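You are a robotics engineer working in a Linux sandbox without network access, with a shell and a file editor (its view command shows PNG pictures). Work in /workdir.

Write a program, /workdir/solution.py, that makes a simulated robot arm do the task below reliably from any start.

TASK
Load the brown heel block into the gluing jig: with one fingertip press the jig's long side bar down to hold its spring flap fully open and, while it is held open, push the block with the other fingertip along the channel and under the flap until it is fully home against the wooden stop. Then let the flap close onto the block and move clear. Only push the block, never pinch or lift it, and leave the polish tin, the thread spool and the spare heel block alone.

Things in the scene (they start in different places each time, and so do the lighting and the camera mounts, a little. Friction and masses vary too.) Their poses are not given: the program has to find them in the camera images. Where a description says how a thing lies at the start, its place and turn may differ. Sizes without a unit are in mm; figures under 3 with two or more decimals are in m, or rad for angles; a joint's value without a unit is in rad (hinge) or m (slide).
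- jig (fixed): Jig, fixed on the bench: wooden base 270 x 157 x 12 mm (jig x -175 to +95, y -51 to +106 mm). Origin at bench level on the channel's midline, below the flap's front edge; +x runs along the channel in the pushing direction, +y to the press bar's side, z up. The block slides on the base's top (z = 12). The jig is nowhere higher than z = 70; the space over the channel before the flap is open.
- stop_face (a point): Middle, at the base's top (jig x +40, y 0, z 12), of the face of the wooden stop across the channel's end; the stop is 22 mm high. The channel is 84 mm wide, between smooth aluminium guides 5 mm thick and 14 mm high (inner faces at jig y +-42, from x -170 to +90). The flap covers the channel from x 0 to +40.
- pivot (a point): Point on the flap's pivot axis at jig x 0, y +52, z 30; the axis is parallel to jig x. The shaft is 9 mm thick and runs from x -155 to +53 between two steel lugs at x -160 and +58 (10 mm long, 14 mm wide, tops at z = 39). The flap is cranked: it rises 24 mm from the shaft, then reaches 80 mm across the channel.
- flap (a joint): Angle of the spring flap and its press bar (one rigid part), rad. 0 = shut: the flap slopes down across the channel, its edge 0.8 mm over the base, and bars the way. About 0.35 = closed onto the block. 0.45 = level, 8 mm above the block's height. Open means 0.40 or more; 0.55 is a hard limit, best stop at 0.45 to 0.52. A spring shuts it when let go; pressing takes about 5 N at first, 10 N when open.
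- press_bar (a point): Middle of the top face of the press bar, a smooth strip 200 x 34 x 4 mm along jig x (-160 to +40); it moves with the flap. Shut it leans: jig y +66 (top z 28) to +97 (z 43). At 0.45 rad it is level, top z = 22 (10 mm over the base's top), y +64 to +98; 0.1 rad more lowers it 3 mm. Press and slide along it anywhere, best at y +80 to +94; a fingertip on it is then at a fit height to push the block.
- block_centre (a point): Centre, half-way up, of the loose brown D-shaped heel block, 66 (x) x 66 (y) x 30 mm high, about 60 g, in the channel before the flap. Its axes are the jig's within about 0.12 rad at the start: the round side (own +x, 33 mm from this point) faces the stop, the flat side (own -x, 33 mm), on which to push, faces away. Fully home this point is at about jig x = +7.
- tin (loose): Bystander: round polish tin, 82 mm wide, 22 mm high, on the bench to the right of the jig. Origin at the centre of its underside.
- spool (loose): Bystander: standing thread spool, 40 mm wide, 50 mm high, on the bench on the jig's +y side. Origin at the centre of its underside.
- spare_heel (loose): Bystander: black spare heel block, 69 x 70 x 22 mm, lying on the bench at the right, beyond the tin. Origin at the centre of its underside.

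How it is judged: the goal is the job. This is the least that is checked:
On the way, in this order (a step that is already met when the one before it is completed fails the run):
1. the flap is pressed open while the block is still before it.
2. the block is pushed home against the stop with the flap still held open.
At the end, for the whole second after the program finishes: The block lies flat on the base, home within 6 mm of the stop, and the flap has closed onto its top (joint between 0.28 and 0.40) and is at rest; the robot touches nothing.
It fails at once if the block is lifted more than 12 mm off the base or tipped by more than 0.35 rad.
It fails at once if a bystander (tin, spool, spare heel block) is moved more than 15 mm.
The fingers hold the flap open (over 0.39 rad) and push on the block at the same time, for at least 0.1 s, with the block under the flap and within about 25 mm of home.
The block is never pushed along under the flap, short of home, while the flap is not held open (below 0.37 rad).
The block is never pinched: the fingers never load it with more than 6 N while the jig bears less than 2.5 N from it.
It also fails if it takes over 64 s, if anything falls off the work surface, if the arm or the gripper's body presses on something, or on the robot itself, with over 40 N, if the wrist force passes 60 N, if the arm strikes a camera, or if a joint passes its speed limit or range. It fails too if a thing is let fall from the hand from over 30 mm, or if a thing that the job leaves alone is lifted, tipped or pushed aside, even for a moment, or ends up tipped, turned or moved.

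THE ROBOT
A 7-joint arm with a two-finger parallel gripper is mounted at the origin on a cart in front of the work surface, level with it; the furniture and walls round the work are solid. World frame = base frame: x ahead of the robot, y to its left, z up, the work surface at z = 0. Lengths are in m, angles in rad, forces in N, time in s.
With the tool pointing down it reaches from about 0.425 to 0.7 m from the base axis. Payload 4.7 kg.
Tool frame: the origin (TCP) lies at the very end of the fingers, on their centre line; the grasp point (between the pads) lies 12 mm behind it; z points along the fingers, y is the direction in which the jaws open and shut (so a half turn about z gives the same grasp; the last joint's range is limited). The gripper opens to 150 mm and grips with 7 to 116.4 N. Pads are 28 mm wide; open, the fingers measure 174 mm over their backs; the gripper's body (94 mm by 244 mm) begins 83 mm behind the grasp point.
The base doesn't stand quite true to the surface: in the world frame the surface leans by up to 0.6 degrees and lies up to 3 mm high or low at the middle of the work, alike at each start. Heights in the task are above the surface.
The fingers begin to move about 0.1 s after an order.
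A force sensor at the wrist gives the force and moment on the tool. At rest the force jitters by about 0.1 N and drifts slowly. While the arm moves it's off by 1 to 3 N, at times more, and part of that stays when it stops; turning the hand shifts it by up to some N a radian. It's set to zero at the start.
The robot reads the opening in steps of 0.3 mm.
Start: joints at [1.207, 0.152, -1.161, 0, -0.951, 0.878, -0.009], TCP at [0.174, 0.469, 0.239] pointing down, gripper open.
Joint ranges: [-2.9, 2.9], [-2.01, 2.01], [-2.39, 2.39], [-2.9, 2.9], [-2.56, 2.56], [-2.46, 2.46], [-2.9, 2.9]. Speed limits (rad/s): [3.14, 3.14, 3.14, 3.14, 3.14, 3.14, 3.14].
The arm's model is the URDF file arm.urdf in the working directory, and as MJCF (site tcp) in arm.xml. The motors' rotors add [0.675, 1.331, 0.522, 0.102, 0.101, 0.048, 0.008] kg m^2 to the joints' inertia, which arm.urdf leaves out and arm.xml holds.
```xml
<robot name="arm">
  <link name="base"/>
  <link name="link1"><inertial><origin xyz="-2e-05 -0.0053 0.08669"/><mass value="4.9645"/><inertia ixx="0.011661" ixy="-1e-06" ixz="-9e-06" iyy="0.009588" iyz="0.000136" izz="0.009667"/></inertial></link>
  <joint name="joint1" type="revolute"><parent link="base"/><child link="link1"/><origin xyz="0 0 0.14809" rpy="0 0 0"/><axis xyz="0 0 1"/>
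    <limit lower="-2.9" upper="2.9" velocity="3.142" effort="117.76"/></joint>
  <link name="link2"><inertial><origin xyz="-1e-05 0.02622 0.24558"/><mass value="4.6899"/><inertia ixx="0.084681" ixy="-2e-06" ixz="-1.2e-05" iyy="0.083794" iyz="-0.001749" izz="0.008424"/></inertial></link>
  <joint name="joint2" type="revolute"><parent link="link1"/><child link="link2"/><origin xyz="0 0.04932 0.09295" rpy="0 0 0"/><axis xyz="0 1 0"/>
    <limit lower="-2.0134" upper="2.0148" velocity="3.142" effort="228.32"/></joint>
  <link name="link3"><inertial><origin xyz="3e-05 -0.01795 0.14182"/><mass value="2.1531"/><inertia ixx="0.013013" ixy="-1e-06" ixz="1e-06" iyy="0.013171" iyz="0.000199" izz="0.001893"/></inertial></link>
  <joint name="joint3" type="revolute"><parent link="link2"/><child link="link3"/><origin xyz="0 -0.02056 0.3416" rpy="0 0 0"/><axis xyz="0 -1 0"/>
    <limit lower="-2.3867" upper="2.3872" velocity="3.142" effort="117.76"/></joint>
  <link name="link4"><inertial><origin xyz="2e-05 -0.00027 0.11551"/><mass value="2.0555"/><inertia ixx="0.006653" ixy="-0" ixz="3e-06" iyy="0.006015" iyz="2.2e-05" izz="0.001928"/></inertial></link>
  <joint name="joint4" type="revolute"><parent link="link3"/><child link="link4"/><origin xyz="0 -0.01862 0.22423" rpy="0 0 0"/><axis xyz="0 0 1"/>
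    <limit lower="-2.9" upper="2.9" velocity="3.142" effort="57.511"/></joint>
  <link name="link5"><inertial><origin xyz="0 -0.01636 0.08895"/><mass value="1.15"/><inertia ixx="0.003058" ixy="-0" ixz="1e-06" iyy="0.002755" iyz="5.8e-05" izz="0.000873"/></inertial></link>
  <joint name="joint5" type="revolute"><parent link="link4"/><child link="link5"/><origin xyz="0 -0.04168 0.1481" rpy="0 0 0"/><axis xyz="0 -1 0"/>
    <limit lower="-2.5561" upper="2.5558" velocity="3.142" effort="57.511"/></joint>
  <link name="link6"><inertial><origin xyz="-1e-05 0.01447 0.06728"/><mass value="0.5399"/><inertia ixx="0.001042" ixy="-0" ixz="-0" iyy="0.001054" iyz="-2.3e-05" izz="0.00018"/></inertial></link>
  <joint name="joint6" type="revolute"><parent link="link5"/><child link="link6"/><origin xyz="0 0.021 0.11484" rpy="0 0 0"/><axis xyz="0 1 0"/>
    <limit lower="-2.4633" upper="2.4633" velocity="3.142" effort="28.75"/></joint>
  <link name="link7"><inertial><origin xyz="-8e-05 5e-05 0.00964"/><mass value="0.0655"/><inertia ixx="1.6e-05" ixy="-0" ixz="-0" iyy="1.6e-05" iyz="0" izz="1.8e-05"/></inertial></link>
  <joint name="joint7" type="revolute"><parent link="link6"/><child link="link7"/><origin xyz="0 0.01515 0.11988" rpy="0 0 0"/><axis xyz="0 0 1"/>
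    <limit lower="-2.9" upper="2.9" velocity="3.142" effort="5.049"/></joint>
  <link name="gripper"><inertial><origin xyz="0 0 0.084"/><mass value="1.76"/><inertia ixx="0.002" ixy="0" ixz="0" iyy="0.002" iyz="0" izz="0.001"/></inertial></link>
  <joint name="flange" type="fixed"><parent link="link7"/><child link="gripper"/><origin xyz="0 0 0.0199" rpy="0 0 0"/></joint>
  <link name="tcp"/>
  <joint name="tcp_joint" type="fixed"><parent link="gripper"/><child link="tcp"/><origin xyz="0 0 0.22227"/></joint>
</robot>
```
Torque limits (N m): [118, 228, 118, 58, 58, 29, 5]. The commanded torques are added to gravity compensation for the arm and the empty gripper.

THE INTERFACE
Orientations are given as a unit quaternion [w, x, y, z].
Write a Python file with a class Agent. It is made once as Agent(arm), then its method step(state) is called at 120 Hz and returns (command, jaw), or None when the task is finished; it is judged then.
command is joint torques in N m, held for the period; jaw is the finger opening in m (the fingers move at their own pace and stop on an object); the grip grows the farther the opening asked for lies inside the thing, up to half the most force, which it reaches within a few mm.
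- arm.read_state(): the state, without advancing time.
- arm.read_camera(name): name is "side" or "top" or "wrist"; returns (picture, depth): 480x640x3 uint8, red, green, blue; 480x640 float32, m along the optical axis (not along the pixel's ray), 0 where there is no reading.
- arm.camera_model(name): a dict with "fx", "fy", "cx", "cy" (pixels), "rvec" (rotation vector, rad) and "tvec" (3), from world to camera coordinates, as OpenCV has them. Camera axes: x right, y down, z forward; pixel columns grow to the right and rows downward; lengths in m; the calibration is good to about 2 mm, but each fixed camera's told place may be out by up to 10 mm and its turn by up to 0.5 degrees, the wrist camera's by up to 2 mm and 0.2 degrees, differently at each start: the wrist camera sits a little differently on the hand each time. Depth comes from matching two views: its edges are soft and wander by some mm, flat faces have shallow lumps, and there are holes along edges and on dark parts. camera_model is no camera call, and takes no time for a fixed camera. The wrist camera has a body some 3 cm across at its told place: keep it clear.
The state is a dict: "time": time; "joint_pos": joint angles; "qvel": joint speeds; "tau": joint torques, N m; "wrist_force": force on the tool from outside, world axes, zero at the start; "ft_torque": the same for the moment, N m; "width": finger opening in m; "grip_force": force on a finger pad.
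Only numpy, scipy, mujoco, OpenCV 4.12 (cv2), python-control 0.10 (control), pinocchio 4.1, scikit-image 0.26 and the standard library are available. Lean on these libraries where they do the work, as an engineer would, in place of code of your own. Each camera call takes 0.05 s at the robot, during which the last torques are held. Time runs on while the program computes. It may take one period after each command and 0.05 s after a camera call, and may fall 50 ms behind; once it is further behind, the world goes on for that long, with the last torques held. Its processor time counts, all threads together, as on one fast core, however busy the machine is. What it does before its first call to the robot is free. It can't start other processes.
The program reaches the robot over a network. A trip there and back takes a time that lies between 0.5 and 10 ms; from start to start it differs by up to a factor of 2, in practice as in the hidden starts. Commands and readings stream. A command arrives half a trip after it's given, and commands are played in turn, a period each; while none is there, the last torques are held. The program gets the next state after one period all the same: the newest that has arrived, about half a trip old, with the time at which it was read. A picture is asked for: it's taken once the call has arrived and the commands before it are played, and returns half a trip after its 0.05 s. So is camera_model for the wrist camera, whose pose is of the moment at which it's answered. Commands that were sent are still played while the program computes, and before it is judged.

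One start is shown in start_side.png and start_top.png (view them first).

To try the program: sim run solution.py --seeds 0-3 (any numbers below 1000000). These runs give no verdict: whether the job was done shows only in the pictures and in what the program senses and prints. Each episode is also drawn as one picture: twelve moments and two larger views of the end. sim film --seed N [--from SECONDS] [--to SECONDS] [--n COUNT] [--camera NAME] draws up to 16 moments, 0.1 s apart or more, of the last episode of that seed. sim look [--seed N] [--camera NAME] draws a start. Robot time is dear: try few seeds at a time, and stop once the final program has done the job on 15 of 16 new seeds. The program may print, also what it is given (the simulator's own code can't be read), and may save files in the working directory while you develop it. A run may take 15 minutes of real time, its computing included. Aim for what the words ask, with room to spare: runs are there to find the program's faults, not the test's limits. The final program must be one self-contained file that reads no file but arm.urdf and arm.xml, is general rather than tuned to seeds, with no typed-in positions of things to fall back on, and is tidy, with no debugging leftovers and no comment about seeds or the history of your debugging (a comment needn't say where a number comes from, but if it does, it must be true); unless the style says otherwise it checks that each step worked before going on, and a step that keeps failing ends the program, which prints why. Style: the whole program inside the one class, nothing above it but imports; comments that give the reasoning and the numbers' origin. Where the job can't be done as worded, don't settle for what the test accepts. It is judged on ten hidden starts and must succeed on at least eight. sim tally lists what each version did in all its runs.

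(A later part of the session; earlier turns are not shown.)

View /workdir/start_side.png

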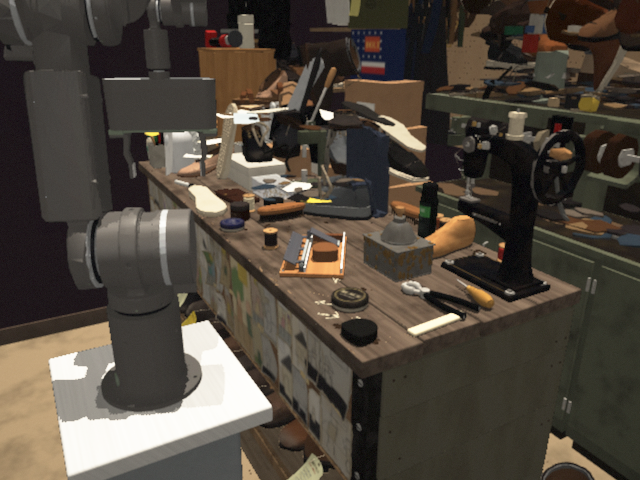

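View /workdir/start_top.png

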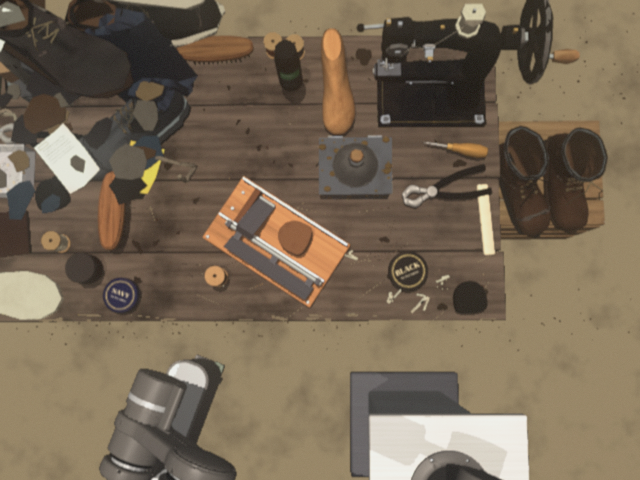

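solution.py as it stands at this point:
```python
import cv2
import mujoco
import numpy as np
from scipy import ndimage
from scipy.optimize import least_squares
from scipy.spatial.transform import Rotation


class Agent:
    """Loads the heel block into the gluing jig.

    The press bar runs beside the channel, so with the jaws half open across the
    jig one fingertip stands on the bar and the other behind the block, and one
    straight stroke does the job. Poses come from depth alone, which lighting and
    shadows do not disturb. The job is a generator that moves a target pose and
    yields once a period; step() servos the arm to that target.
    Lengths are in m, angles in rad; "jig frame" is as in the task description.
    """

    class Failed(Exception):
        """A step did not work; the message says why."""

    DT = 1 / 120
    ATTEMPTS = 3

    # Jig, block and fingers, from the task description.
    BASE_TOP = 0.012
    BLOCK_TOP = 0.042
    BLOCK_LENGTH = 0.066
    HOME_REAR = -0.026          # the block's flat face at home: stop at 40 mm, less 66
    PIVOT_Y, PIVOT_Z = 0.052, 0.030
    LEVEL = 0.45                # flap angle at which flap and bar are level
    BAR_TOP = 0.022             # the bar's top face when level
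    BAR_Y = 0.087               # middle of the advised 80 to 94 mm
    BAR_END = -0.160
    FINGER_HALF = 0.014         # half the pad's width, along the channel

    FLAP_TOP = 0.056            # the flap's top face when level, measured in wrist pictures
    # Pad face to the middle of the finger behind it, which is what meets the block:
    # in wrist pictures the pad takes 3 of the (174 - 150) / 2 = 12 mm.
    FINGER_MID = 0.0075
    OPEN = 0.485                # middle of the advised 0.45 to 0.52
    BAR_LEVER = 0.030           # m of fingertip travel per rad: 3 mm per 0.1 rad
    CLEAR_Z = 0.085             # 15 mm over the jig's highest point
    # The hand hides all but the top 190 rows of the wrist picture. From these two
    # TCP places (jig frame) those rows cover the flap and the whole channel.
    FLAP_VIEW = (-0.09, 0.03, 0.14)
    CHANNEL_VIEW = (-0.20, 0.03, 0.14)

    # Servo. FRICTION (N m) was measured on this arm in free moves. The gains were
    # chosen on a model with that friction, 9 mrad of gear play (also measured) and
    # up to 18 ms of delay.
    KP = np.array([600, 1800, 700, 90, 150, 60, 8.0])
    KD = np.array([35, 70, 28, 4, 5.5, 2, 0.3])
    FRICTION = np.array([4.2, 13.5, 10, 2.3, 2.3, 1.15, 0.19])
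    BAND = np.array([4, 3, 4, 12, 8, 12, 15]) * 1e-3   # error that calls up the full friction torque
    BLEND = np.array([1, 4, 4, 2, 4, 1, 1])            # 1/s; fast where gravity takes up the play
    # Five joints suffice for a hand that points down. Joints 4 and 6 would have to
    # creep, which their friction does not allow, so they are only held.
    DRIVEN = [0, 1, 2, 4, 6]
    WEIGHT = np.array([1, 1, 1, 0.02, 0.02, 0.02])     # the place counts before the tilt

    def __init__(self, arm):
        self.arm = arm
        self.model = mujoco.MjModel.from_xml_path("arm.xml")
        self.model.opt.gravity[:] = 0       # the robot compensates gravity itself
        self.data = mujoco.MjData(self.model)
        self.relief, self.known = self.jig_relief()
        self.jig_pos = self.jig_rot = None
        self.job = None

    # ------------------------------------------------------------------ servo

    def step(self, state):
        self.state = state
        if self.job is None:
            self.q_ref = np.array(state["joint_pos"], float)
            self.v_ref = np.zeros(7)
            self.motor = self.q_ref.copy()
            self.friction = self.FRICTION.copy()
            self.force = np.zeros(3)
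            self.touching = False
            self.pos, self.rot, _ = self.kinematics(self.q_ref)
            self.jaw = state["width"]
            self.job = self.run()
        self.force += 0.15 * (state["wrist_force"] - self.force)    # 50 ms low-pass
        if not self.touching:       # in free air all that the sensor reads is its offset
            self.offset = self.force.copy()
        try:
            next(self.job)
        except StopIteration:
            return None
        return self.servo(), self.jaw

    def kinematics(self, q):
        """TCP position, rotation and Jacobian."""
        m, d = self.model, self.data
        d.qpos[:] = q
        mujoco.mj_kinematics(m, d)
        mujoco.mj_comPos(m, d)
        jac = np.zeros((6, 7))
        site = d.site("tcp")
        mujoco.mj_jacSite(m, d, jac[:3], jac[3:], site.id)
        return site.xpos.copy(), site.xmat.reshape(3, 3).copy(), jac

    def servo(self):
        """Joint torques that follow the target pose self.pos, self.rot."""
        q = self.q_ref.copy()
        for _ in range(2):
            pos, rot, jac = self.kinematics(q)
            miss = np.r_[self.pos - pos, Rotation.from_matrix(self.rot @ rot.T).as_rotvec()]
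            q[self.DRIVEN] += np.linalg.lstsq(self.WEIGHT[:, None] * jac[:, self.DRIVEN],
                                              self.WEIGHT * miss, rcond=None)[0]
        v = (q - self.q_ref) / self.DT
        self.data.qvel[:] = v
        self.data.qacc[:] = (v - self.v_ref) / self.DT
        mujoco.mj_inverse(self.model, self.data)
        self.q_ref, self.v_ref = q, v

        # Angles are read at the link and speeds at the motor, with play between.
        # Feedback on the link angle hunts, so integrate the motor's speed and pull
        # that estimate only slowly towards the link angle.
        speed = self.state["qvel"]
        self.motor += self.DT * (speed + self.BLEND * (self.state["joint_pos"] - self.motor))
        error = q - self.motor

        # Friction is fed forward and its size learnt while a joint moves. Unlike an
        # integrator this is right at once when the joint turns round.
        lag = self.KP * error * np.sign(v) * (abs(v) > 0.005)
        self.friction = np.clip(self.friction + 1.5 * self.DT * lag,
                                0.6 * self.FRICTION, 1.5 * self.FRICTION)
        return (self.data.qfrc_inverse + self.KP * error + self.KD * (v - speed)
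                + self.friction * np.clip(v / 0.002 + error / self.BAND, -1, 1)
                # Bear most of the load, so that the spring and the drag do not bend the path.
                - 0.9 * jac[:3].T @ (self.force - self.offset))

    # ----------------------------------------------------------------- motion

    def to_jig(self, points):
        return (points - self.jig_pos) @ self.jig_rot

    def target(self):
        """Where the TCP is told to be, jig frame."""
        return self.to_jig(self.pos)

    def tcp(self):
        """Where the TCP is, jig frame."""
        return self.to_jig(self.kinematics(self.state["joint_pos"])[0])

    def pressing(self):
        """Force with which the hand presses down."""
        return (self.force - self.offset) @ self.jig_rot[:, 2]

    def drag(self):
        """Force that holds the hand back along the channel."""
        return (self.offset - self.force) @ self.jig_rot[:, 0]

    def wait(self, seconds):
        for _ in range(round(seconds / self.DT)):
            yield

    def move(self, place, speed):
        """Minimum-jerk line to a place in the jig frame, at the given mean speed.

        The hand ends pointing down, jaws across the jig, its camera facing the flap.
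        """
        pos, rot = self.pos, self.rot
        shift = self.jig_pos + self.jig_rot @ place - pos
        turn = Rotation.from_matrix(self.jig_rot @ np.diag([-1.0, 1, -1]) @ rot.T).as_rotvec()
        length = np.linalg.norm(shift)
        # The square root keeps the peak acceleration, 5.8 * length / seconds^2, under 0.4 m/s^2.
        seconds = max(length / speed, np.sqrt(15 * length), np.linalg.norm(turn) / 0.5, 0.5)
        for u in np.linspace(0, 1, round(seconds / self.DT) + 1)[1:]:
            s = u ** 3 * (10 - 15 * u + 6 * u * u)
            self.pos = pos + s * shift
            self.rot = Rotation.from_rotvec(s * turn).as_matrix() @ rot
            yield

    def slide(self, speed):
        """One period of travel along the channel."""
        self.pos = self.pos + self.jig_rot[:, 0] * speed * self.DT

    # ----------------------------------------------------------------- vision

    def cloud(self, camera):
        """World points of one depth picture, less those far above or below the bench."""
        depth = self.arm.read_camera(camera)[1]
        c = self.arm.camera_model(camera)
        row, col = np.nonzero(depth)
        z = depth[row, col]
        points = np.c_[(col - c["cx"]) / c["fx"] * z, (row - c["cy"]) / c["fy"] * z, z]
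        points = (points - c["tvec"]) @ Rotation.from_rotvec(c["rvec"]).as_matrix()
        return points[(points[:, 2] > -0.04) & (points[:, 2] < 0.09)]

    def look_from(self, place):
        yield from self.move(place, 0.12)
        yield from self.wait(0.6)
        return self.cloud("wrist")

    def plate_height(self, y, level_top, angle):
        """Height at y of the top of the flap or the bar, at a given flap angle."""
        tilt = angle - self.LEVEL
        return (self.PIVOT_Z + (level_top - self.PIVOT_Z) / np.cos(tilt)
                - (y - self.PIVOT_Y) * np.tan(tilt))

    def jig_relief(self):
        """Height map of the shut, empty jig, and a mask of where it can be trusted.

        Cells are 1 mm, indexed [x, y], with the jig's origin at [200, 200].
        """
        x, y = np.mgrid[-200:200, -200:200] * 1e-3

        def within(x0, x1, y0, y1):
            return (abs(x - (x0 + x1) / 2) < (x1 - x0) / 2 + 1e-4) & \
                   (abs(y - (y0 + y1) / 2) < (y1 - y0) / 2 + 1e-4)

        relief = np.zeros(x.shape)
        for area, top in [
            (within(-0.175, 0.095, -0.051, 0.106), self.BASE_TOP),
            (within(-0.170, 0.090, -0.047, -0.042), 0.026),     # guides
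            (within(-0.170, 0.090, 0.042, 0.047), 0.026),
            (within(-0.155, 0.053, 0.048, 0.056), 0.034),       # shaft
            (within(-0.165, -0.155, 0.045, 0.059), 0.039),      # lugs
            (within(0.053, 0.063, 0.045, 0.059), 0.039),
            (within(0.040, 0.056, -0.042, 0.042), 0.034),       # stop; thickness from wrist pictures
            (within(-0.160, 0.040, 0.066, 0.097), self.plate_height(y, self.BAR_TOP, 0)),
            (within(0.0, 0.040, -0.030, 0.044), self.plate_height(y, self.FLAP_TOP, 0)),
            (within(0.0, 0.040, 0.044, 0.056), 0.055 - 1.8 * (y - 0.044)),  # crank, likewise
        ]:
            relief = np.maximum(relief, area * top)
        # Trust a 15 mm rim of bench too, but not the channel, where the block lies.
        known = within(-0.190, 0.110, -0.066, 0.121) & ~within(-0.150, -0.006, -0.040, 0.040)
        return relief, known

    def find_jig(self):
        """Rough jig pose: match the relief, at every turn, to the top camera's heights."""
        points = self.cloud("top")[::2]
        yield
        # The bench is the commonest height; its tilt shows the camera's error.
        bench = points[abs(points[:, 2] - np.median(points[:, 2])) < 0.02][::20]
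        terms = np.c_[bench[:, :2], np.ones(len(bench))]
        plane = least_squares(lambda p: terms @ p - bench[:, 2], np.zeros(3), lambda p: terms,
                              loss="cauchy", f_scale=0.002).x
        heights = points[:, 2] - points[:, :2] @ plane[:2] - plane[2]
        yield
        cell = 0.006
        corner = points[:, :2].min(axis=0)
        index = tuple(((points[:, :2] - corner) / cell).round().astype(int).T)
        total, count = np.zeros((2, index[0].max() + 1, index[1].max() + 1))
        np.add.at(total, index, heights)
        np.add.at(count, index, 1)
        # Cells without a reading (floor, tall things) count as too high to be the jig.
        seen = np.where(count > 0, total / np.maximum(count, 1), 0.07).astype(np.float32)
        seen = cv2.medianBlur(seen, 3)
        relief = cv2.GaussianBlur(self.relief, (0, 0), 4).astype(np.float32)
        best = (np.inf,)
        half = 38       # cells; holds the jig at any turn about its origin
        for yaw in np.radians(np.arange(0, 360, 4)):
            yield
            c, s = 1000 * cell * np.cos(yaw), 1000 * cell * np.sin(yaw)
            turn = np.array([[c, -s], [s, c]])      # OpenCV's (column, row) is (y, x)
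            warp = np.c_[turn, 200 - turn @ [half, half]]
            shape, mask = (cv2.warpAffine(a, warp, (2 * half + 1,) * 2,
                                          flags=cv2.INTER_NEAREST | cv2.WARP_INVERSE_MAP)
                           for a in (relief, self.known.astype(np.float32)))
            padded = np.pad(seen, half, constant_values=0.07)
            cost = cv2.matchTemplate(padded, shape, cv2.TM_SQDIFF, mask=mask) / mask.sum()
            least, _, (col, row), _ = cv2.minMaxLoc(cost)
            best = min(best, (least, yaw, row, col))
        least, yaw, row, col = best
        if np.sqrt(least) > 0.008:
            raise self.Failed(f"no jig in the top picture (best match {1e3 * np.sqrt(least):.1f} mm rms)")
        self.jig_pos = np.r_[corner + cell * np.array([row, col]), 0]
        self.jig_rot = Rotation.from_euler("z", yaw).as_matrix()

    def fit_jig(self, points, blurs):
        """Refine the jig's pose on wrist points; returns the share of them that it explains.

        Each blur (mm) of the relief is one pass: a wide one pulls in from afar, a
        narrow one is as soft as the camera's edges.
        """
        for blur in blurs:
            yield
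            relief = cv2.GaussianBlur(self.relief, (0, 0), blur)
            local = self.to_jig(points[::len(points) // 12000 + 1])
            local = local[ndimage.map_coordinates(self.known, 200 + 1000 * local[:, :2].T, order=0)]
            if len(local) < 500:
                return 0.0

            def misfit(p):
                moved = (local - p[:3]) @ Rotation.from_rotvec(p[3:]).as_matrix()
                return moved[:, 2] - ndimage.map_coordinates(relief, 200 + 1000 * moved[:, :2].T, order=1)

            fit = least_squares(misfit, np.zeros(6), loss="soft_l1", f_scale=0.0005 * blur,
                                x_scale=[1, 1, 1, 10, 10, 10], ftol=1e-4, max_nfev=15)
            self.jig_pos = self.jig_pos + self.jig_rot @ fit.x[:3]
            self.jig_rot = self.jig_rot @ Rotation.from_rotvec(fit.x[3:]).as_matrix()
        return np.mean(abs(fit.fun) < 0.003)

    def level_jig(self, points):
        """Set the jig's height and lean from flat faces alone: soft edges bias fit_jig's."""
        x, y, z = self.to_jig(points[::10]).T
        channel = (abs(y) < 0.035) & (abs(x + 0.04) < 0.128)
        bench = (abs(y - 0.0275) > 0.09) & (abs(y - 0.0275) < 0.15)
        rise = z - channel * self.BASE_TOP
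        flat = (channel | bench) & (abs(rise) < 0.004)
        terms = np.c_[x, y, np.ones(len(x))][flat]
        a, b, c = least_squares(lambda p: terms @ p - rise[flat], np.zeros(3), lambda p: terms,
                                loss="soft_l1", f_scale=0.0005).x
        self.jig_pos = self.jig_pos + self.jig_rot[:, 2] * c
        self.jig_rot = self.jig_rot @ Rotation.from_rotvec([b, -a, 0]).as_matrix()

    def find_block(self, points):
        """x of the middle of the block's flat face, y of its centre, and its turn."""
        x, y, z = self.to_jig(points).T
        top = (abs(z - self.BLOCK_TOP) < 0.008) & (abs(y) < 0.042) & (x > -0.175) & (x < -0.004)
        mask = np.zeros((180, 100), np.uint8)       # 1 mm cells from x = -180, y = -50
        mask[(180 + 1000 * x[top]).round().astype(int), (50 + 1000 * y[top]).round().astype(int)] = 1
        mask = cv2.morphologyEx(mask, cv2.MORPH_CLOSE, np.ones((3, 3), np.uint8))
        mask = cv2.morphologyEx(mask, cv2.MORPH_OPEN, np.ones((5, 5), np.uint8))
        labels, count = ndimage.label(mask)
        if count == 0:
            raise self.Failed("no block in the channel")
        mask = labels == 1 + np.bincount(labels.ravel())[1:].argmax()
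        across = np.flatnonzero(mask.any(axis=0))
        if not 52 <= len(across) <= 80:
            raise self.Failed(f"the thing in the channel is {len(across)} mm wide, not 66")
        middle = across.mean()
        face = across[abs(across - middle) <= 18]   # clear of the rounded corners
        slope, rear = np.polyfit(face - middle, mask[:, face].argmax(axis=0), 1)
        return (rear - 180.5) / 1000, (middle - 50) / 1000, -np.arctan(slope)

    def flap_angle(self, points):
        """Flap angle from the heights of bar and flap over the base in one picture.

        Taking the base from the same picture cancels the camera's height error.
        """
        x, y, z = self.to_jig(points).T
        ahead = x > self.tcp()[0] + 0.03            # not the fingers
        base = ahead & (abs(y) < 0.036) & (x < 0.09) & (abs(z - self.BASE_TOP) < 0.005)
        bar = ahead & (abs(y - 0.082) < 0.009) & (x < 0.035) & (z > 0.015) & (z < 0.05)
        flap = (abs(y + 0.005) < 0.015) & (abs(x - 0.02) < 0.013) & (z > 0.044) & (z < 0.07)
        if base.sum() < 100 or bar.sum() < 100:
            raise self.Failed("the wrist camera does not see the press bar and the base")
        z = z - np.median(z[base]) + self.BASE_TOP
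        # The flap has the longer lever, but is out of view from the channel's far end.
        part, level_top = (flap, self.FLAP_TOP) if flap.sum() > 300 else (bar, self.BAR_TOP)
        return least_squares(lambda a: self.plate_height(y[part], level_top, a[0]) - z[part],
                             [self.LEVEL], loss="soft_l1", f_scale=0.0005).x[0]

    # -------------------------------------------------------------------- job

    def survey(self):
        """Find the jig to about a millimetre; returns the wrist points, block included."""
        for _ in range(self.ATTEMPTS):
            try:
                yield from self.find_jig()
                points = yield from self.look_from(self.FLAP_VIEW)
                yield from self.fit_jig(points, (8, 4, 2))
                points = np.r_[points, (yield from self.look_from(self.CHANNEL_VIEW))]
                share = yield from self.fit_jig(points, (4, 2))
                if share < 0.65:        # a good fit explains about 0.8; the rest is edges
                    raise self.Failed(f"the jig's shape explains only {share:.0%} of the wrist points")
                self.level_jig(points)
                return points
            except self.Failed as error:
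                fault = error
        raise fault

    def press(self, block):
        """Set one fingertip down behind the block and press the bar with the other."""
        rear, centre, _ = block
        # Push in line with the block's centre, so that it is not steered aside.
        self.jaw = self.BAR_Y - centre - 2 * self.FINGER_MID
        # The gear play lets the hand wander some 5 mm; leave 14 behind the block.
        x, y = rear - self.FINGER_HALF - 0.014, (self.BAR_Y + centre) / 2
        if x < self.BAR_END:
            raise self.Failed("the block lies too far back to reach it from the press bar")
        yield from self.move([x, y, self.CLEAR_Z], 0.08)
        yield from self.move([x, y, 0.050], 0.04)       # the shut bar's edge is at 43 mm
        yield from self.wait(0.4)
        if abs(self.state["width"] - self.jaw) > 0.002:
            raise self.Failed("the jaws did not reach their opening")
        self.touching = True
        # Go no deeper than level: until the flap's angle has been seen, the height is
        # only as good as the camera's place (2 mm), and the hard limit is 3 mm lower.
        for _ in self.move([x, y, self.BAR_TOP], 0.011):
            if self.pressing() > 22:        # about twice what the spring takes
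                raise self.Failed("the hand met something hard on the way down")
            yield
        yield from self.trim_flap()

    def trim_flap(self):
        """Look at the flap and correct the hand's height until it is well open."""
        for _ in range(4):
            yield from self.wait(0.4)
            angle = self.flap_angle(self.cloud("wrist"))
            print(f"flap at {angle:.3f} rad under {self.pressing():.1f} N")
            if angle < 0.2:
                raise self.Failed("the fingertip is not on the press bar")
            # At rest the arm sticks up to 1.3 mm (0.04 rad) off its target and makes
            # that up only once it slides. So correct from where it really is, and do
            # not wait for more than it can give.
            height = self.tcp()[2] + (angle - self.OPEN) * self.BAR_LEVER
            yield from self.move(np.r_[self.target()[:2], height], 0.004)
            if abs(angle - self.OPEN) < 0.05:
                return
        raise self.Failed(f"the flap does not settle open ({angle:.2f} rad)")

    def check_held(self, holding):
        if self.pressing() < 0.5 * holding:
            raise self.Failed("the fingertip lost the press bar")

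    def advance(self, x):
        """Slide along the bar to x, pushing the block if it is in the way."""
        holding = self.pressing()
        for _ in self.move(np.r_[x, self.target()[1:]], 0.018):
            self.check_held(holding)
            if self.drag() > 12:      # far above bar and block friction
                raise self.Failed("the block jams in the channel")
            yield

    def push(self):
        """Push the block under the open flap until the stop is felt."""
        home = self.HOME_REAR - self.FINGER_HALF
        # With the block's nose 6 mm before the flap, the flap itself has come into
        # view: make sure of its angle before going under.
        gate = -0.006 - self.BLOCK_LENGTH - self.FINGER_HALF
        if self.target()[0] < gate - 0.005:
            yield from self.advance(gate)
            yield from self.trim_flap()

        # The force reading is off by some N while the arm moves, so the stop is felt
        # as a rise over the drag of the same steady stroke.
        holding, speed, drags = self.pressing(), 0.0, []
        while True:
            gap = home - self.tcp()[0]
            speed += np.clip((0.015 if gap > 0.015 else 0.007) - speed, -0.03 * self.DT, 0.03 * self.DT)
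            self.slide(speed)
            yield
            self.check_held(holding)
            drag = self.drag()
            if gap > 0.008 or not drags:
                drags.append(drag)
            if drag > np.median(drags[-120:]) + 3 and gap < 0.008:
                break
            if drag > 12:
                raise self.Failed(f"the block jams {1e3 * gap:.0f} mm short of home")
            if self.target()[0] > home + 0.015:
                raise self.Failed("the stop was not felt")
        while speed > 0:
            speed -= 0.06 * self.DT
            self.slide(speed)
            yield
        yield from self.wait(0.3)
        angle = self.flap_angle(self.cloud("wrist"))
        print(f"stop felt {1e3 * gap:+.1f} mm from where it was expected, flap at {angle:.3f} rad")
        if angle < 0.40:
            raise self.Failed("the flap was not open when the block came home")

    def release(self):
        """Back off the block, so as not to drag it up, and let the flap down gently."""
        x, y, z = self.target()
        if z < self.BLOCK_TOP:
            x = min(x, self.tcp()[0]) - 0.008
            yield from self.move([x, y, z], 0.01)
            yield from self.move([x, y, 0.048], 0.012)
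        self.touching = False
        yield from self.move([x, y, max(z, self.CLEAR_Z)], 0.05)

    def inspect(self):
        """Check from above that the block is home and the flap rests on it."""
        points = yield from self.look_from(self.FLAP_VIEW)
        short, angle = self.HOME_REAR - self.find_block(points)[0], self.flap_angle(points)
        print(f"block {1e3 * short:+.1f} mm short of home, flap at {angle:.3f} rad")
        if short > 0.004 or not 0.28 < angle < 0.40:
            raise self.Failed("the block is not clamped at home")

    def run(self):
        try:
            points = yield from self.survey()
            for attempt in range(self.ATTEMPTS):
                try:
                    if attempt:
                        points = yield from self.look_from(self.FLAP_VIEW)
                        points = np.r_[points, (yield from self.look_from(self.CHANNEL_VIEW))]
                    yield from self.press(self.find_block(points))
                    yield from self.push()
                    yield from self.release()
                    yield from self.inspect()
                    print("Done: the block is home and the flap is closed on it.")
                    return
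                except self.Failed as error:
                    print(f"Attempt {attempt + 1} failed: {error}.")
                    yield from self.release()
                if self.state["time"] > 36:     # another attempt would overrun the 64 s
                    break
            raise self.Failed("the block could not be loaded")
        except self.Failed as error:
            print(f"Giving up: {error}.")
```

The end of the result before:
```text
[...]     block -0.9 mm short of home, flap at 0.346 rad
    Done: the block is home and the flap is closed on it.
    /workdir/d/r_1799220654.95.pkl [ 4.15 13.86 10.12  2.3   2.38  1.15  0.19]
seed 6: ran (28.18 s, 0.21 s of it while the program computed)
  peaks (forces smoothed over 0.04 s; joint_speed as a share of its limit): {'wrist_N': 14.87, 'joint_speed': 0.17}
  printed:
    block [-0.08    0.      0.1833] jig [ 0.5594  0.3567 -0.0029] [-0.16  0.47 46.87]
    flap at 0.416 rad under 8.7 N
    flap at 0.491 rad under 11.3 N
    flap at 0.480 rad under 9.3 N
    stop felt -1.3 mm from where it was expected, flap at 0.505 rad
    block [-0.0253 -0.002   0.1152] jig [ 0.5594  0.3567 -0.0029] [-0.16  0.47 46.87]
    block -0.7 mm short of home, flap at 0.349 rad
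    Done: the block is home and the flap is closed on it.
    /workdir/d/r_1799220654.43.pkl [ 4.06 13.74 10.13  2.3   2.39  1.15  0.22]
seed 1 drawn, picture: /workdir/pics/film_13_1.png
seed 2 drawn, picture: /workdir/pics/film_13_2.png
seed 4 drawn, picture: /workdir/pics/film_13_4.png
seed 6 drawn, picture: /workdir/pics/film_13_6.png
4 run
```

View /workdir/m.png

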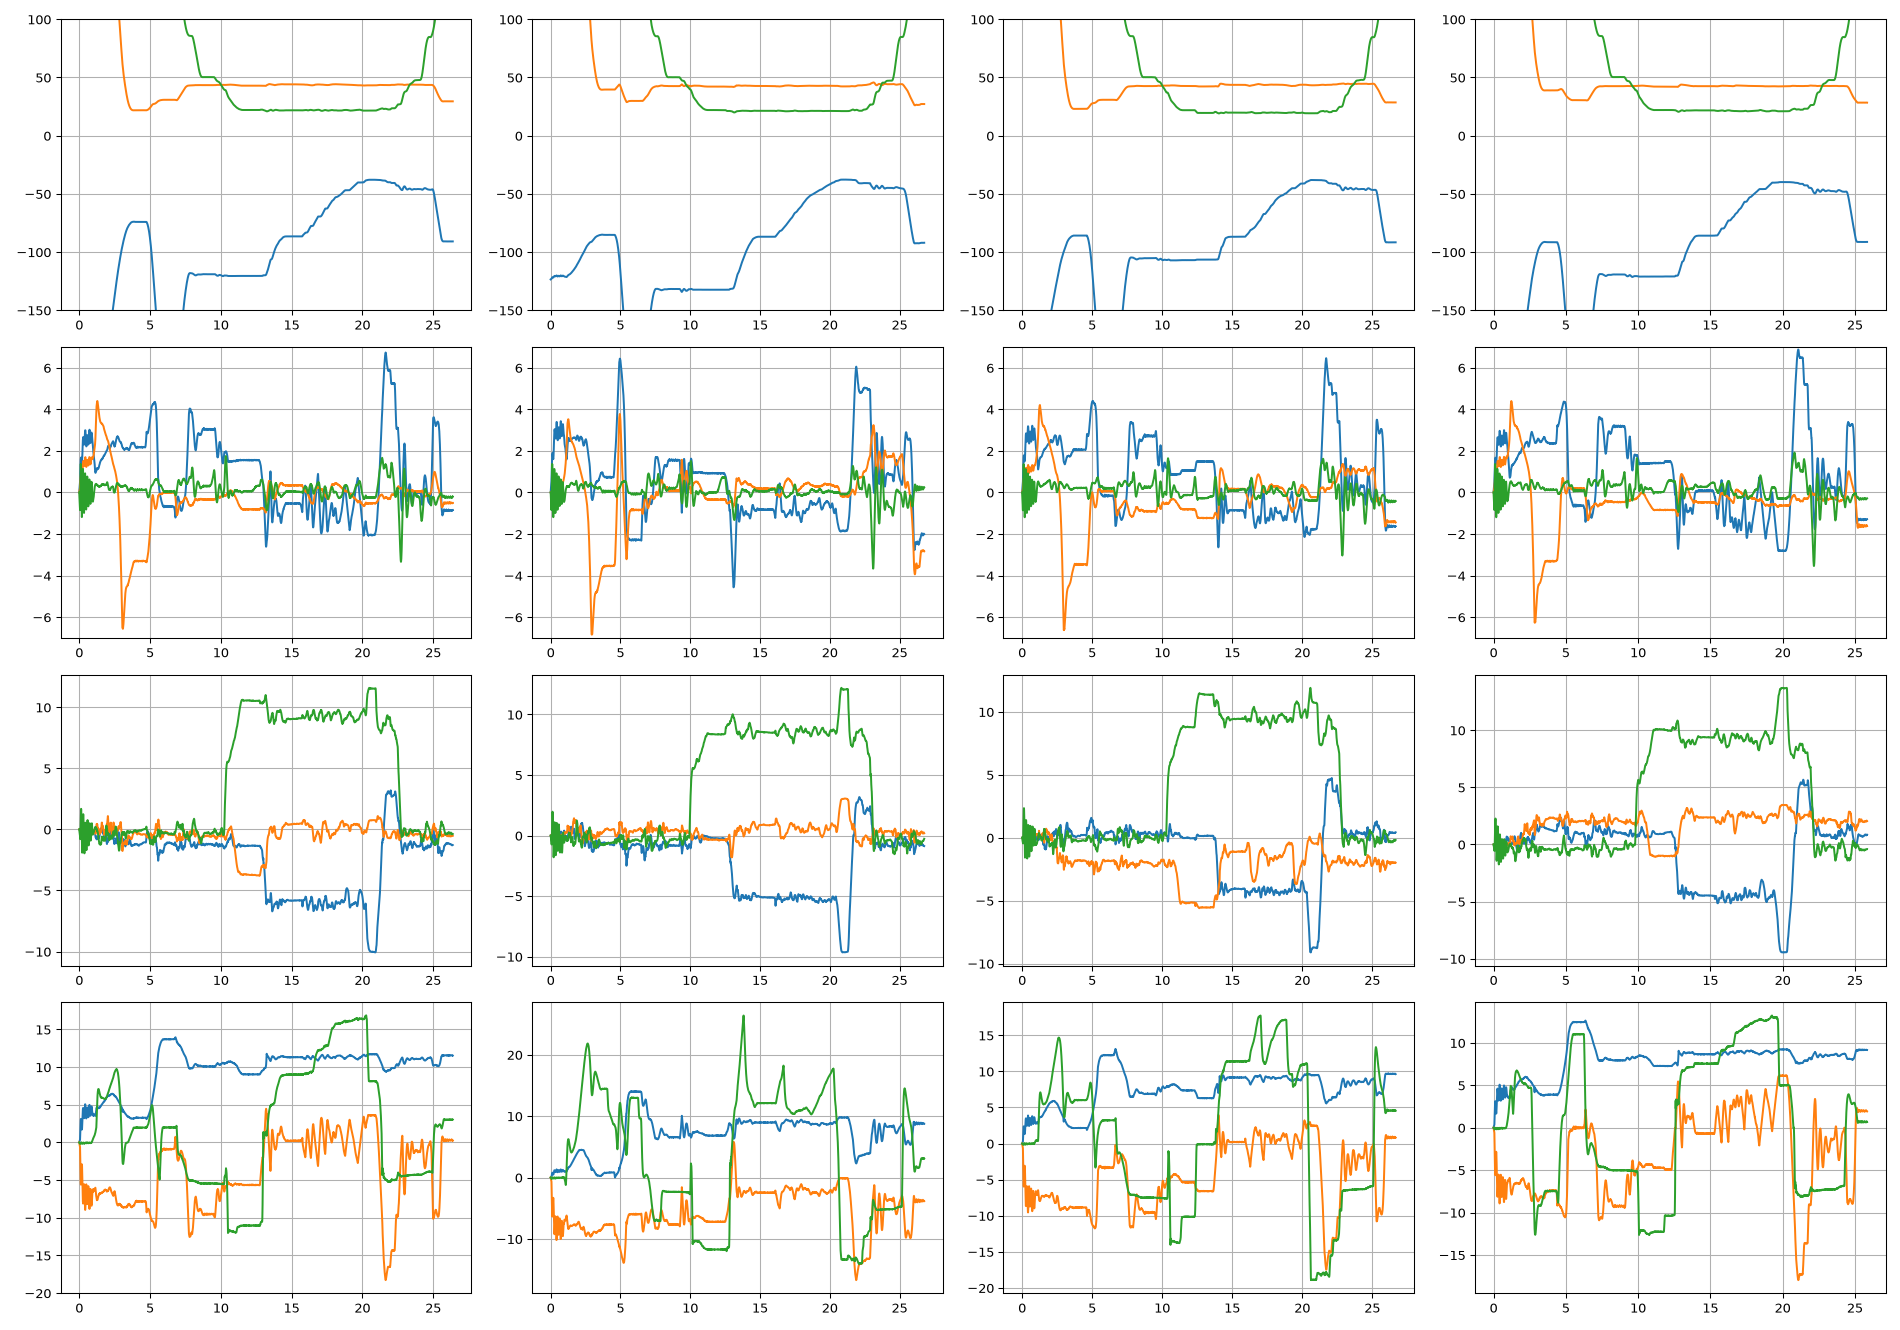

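```bash
cd /workdir; python3 - <<'E'
s=open('solution.py').read()
def rep(a,b):
    global s
    assert s.count(a)==1,a
    s=s.replace(a,b)
rep('''x of the middle of the block's flat face, y of its centre, and its turn."""''','''x of the middle of the block's flat face and y of its centre, jig frame."""''')
rep('''        slope, rear = np.polyfit(face - middle, mask[:, face].argmax(axis=0), 1)
        return (rear - 180.5) / 1000, (middle - 50) / 1000, -np.arctan(slope)
''','''        rear = mask[:, face].argmax(axis=0).mean() - 0.5    # the first cell's near edge
        return (rear - 180) / 1000, (middle - 50) / 1000
''')
rep("def press(self, block):","def press(self, rear, centre):")
rep("        rear, centre, _ = block\n","")
rep("self.press(self.find_block(points))","self.press(*self.find_block(points))")
rep('''        for _ in range(self.ATTEMPTS):
            try:
                yield from self.find_jig()''','''        start = self.pos
        for _ in range(self.ATTEMPTS):
            if self.jig_pos is not None:        # get out of the top camera's way again
                yield from self.move(self.to_jig(start), 0.15)
            try:
                yield from self.find_jig()''')
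rep('''                if self.state["time"] > 36:     # another attempt would overrun the 64 s''','''                if self.state["time"] > 35:     # an attempt takes about 25 of the 64 s allowed''')
rep('''        half = 38       # cells; holds the jig at any turn about its origin
''','''        half = 38       # cells; holds the jig at any turn about its origin
        padded = np.pad(seen, half, constant_values=0.07)
''')
rep("            padded = np.pad(seen, half, constant_values=0.07)\n            cost","            cost")
rep("        if np.sqrt(least) > 0.008:","        if np.sqrt(least) > 0.008:      # the jig matches to about 4 mm")
rep("    CLEAR_Z = 0.085 ","    JAM = 12                    # N; the drag of bar and block together measures about 5\n    CLEAR_Z = 0.085 ")
rep("if self.drag() > 12:      # far above bar and block friction","if self.drag() > self.JAM:")
rep("if drag > 12:","if drag > self.JAM:")
rep('''        # as a rise over the drag of the same steady stroke.
''','''        # as a rise over the drag of the same stroke's last second: 3 N, against a
        # measured ripple of under 1 N. The last 15 mm are slow, for a soft landing.
''')
rep('''    def check_held(self, holding):
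''','''    def check_held(self, holding):
        """The spring's force shows, between pictures, that the bar is still down."""
''')
rep("        if short > 0.004 or","        # 4 mm: the 6 allowed, less 2 for the camera.\n        if short > 0.004 or")
rep('''    def run(self):
''','''    def run(self):
        """The whole job. A failed attempt lets go, looks again and starts from there."""
''')
rep('''        # Stop''' if False else '''    def look_from(self, place):
''','''    def look_from(self, place):
        """Wrist points from a place in the jig frame, once the hand has stopped swaying."""
''')
open('solution.py','w').write(s)
E
cat > v2.py <<'E'
import pickle,glob,numpy as np
from scipy.spatial.transform import Rotation as Rot
src=open('solution.py').read().replace("best = min(best, (least, yaw, row, col))","best = min(best, (least, yaw, row, col)); self.all.append((least**.5*1e3,yaw))")
exec(src)
def drive(g):
    while 1:
        try: next(g)
        except StopIteration as e: return e.value
rng=np.random.default_rng(0)
for n in sorted(glob.glob('d/r_*'))[-8:]:
    log,sh,p,R=pickle.load(open(n,'rb'));a=Agent(None);a.all=[];a.cloud=lambda c:sh[0][1].astype(float);drive(a.find_jig())
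    A=np.array(a.all);b=A[A[:,0].argmin()];o=A[np.cos(A[:,1]-b[1])<.85,0].min();e0=(a.jig_pos-p)*1e3;w=0;ss=[]
    for i in range(12):
        t=rng.uniform(0,7);a.jig_pos=p+[.027*np.cos(t),.027*np.sin(t),.005];a.jig_rot=Rot.from_euler('z',np.arctan2(R[1,0],R[0,0])+rng.choice([-.07,.07])).as_matrix()
        drive(a.fit_jig(sh[1][1],(8,4,2)));ss.append(drive(a.fit_jig(np.r_[sh[1][1],sh[2][1]],(4,2))));w=max(w,np.linalg.norm((a.jig_pos-p)[:2]))
    print('rms %.1f other turn %.1f'%(b[0],o),e0.round(),'worst pull-in %.1f'%(w*1e3),'share %.2f'%min(ss))
E
OMP_NUM_THREADS=1 python3 v2.py
cat solution.py > inj.py; cat >> inj.py <<'E'

_A=Agent
class Agent(_A):
    fired=False
    def check_held(s,h):
        if not s.fired and s.tcp()[0]>-.056:
            s.fired=True; raise s.Failed('INJECTED fault')
        super().check_held(h)
E
sim run inj.py --seeds 5
```

```text
rms 4.4 other turn 10.1 [ 0. -7.  4.] worst pull-in 0.0 share 0.83
rms 4.2 other turn 11.0 [14.  7.  5.] worst pull-in 0.0 share 0.84
rms 4.1 other turn 10.8 [-8.  3.  5.] worst pull-in 0.0 share 0.85
rms 4.1 other turn 10.7 [-8.  9.  5.] worst pull-in 0.0 share 0.83
rms 4.2 other turn 11.0 [14.  7.  5.] worst pull-in 0.0 share 0.84
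rms 4.1 other turn 10.7 [-7.  9.  5.] worst pull-in 0.0 share 0.83
rms 4.1 other turn 11.4 [4. 2. 3.] worst pull-in 0.0 share 0.84
rms 4.1 other turn 10.8 [-8.  3.  5.] worst pull-in 0.0 share 0.84
seed 5: ran (43.34 s)
  peaks (forces smoothed over 0.04 s; joint_speed as a share of its limit): {'wrist_N': 16.35, 'joint_speed': 0.17}
  printed:
    flap at 0.462 rad under 10.3 N
    flap at 0.478 rad under 9.0 N
    Attempt 1 failed: INJECTED fault.
    flap at 0.462 rad under 10.5 N
    stop felt +1.2 mm from where it was expected, flap at 0.494 rad
    block -0.7 mm short of home, flap at 0.348 rad
    Done: the block is home and the flap is closed on it.
seed 5 drawn, picture: /workdir/pics/film_14_5.png
1 run
```

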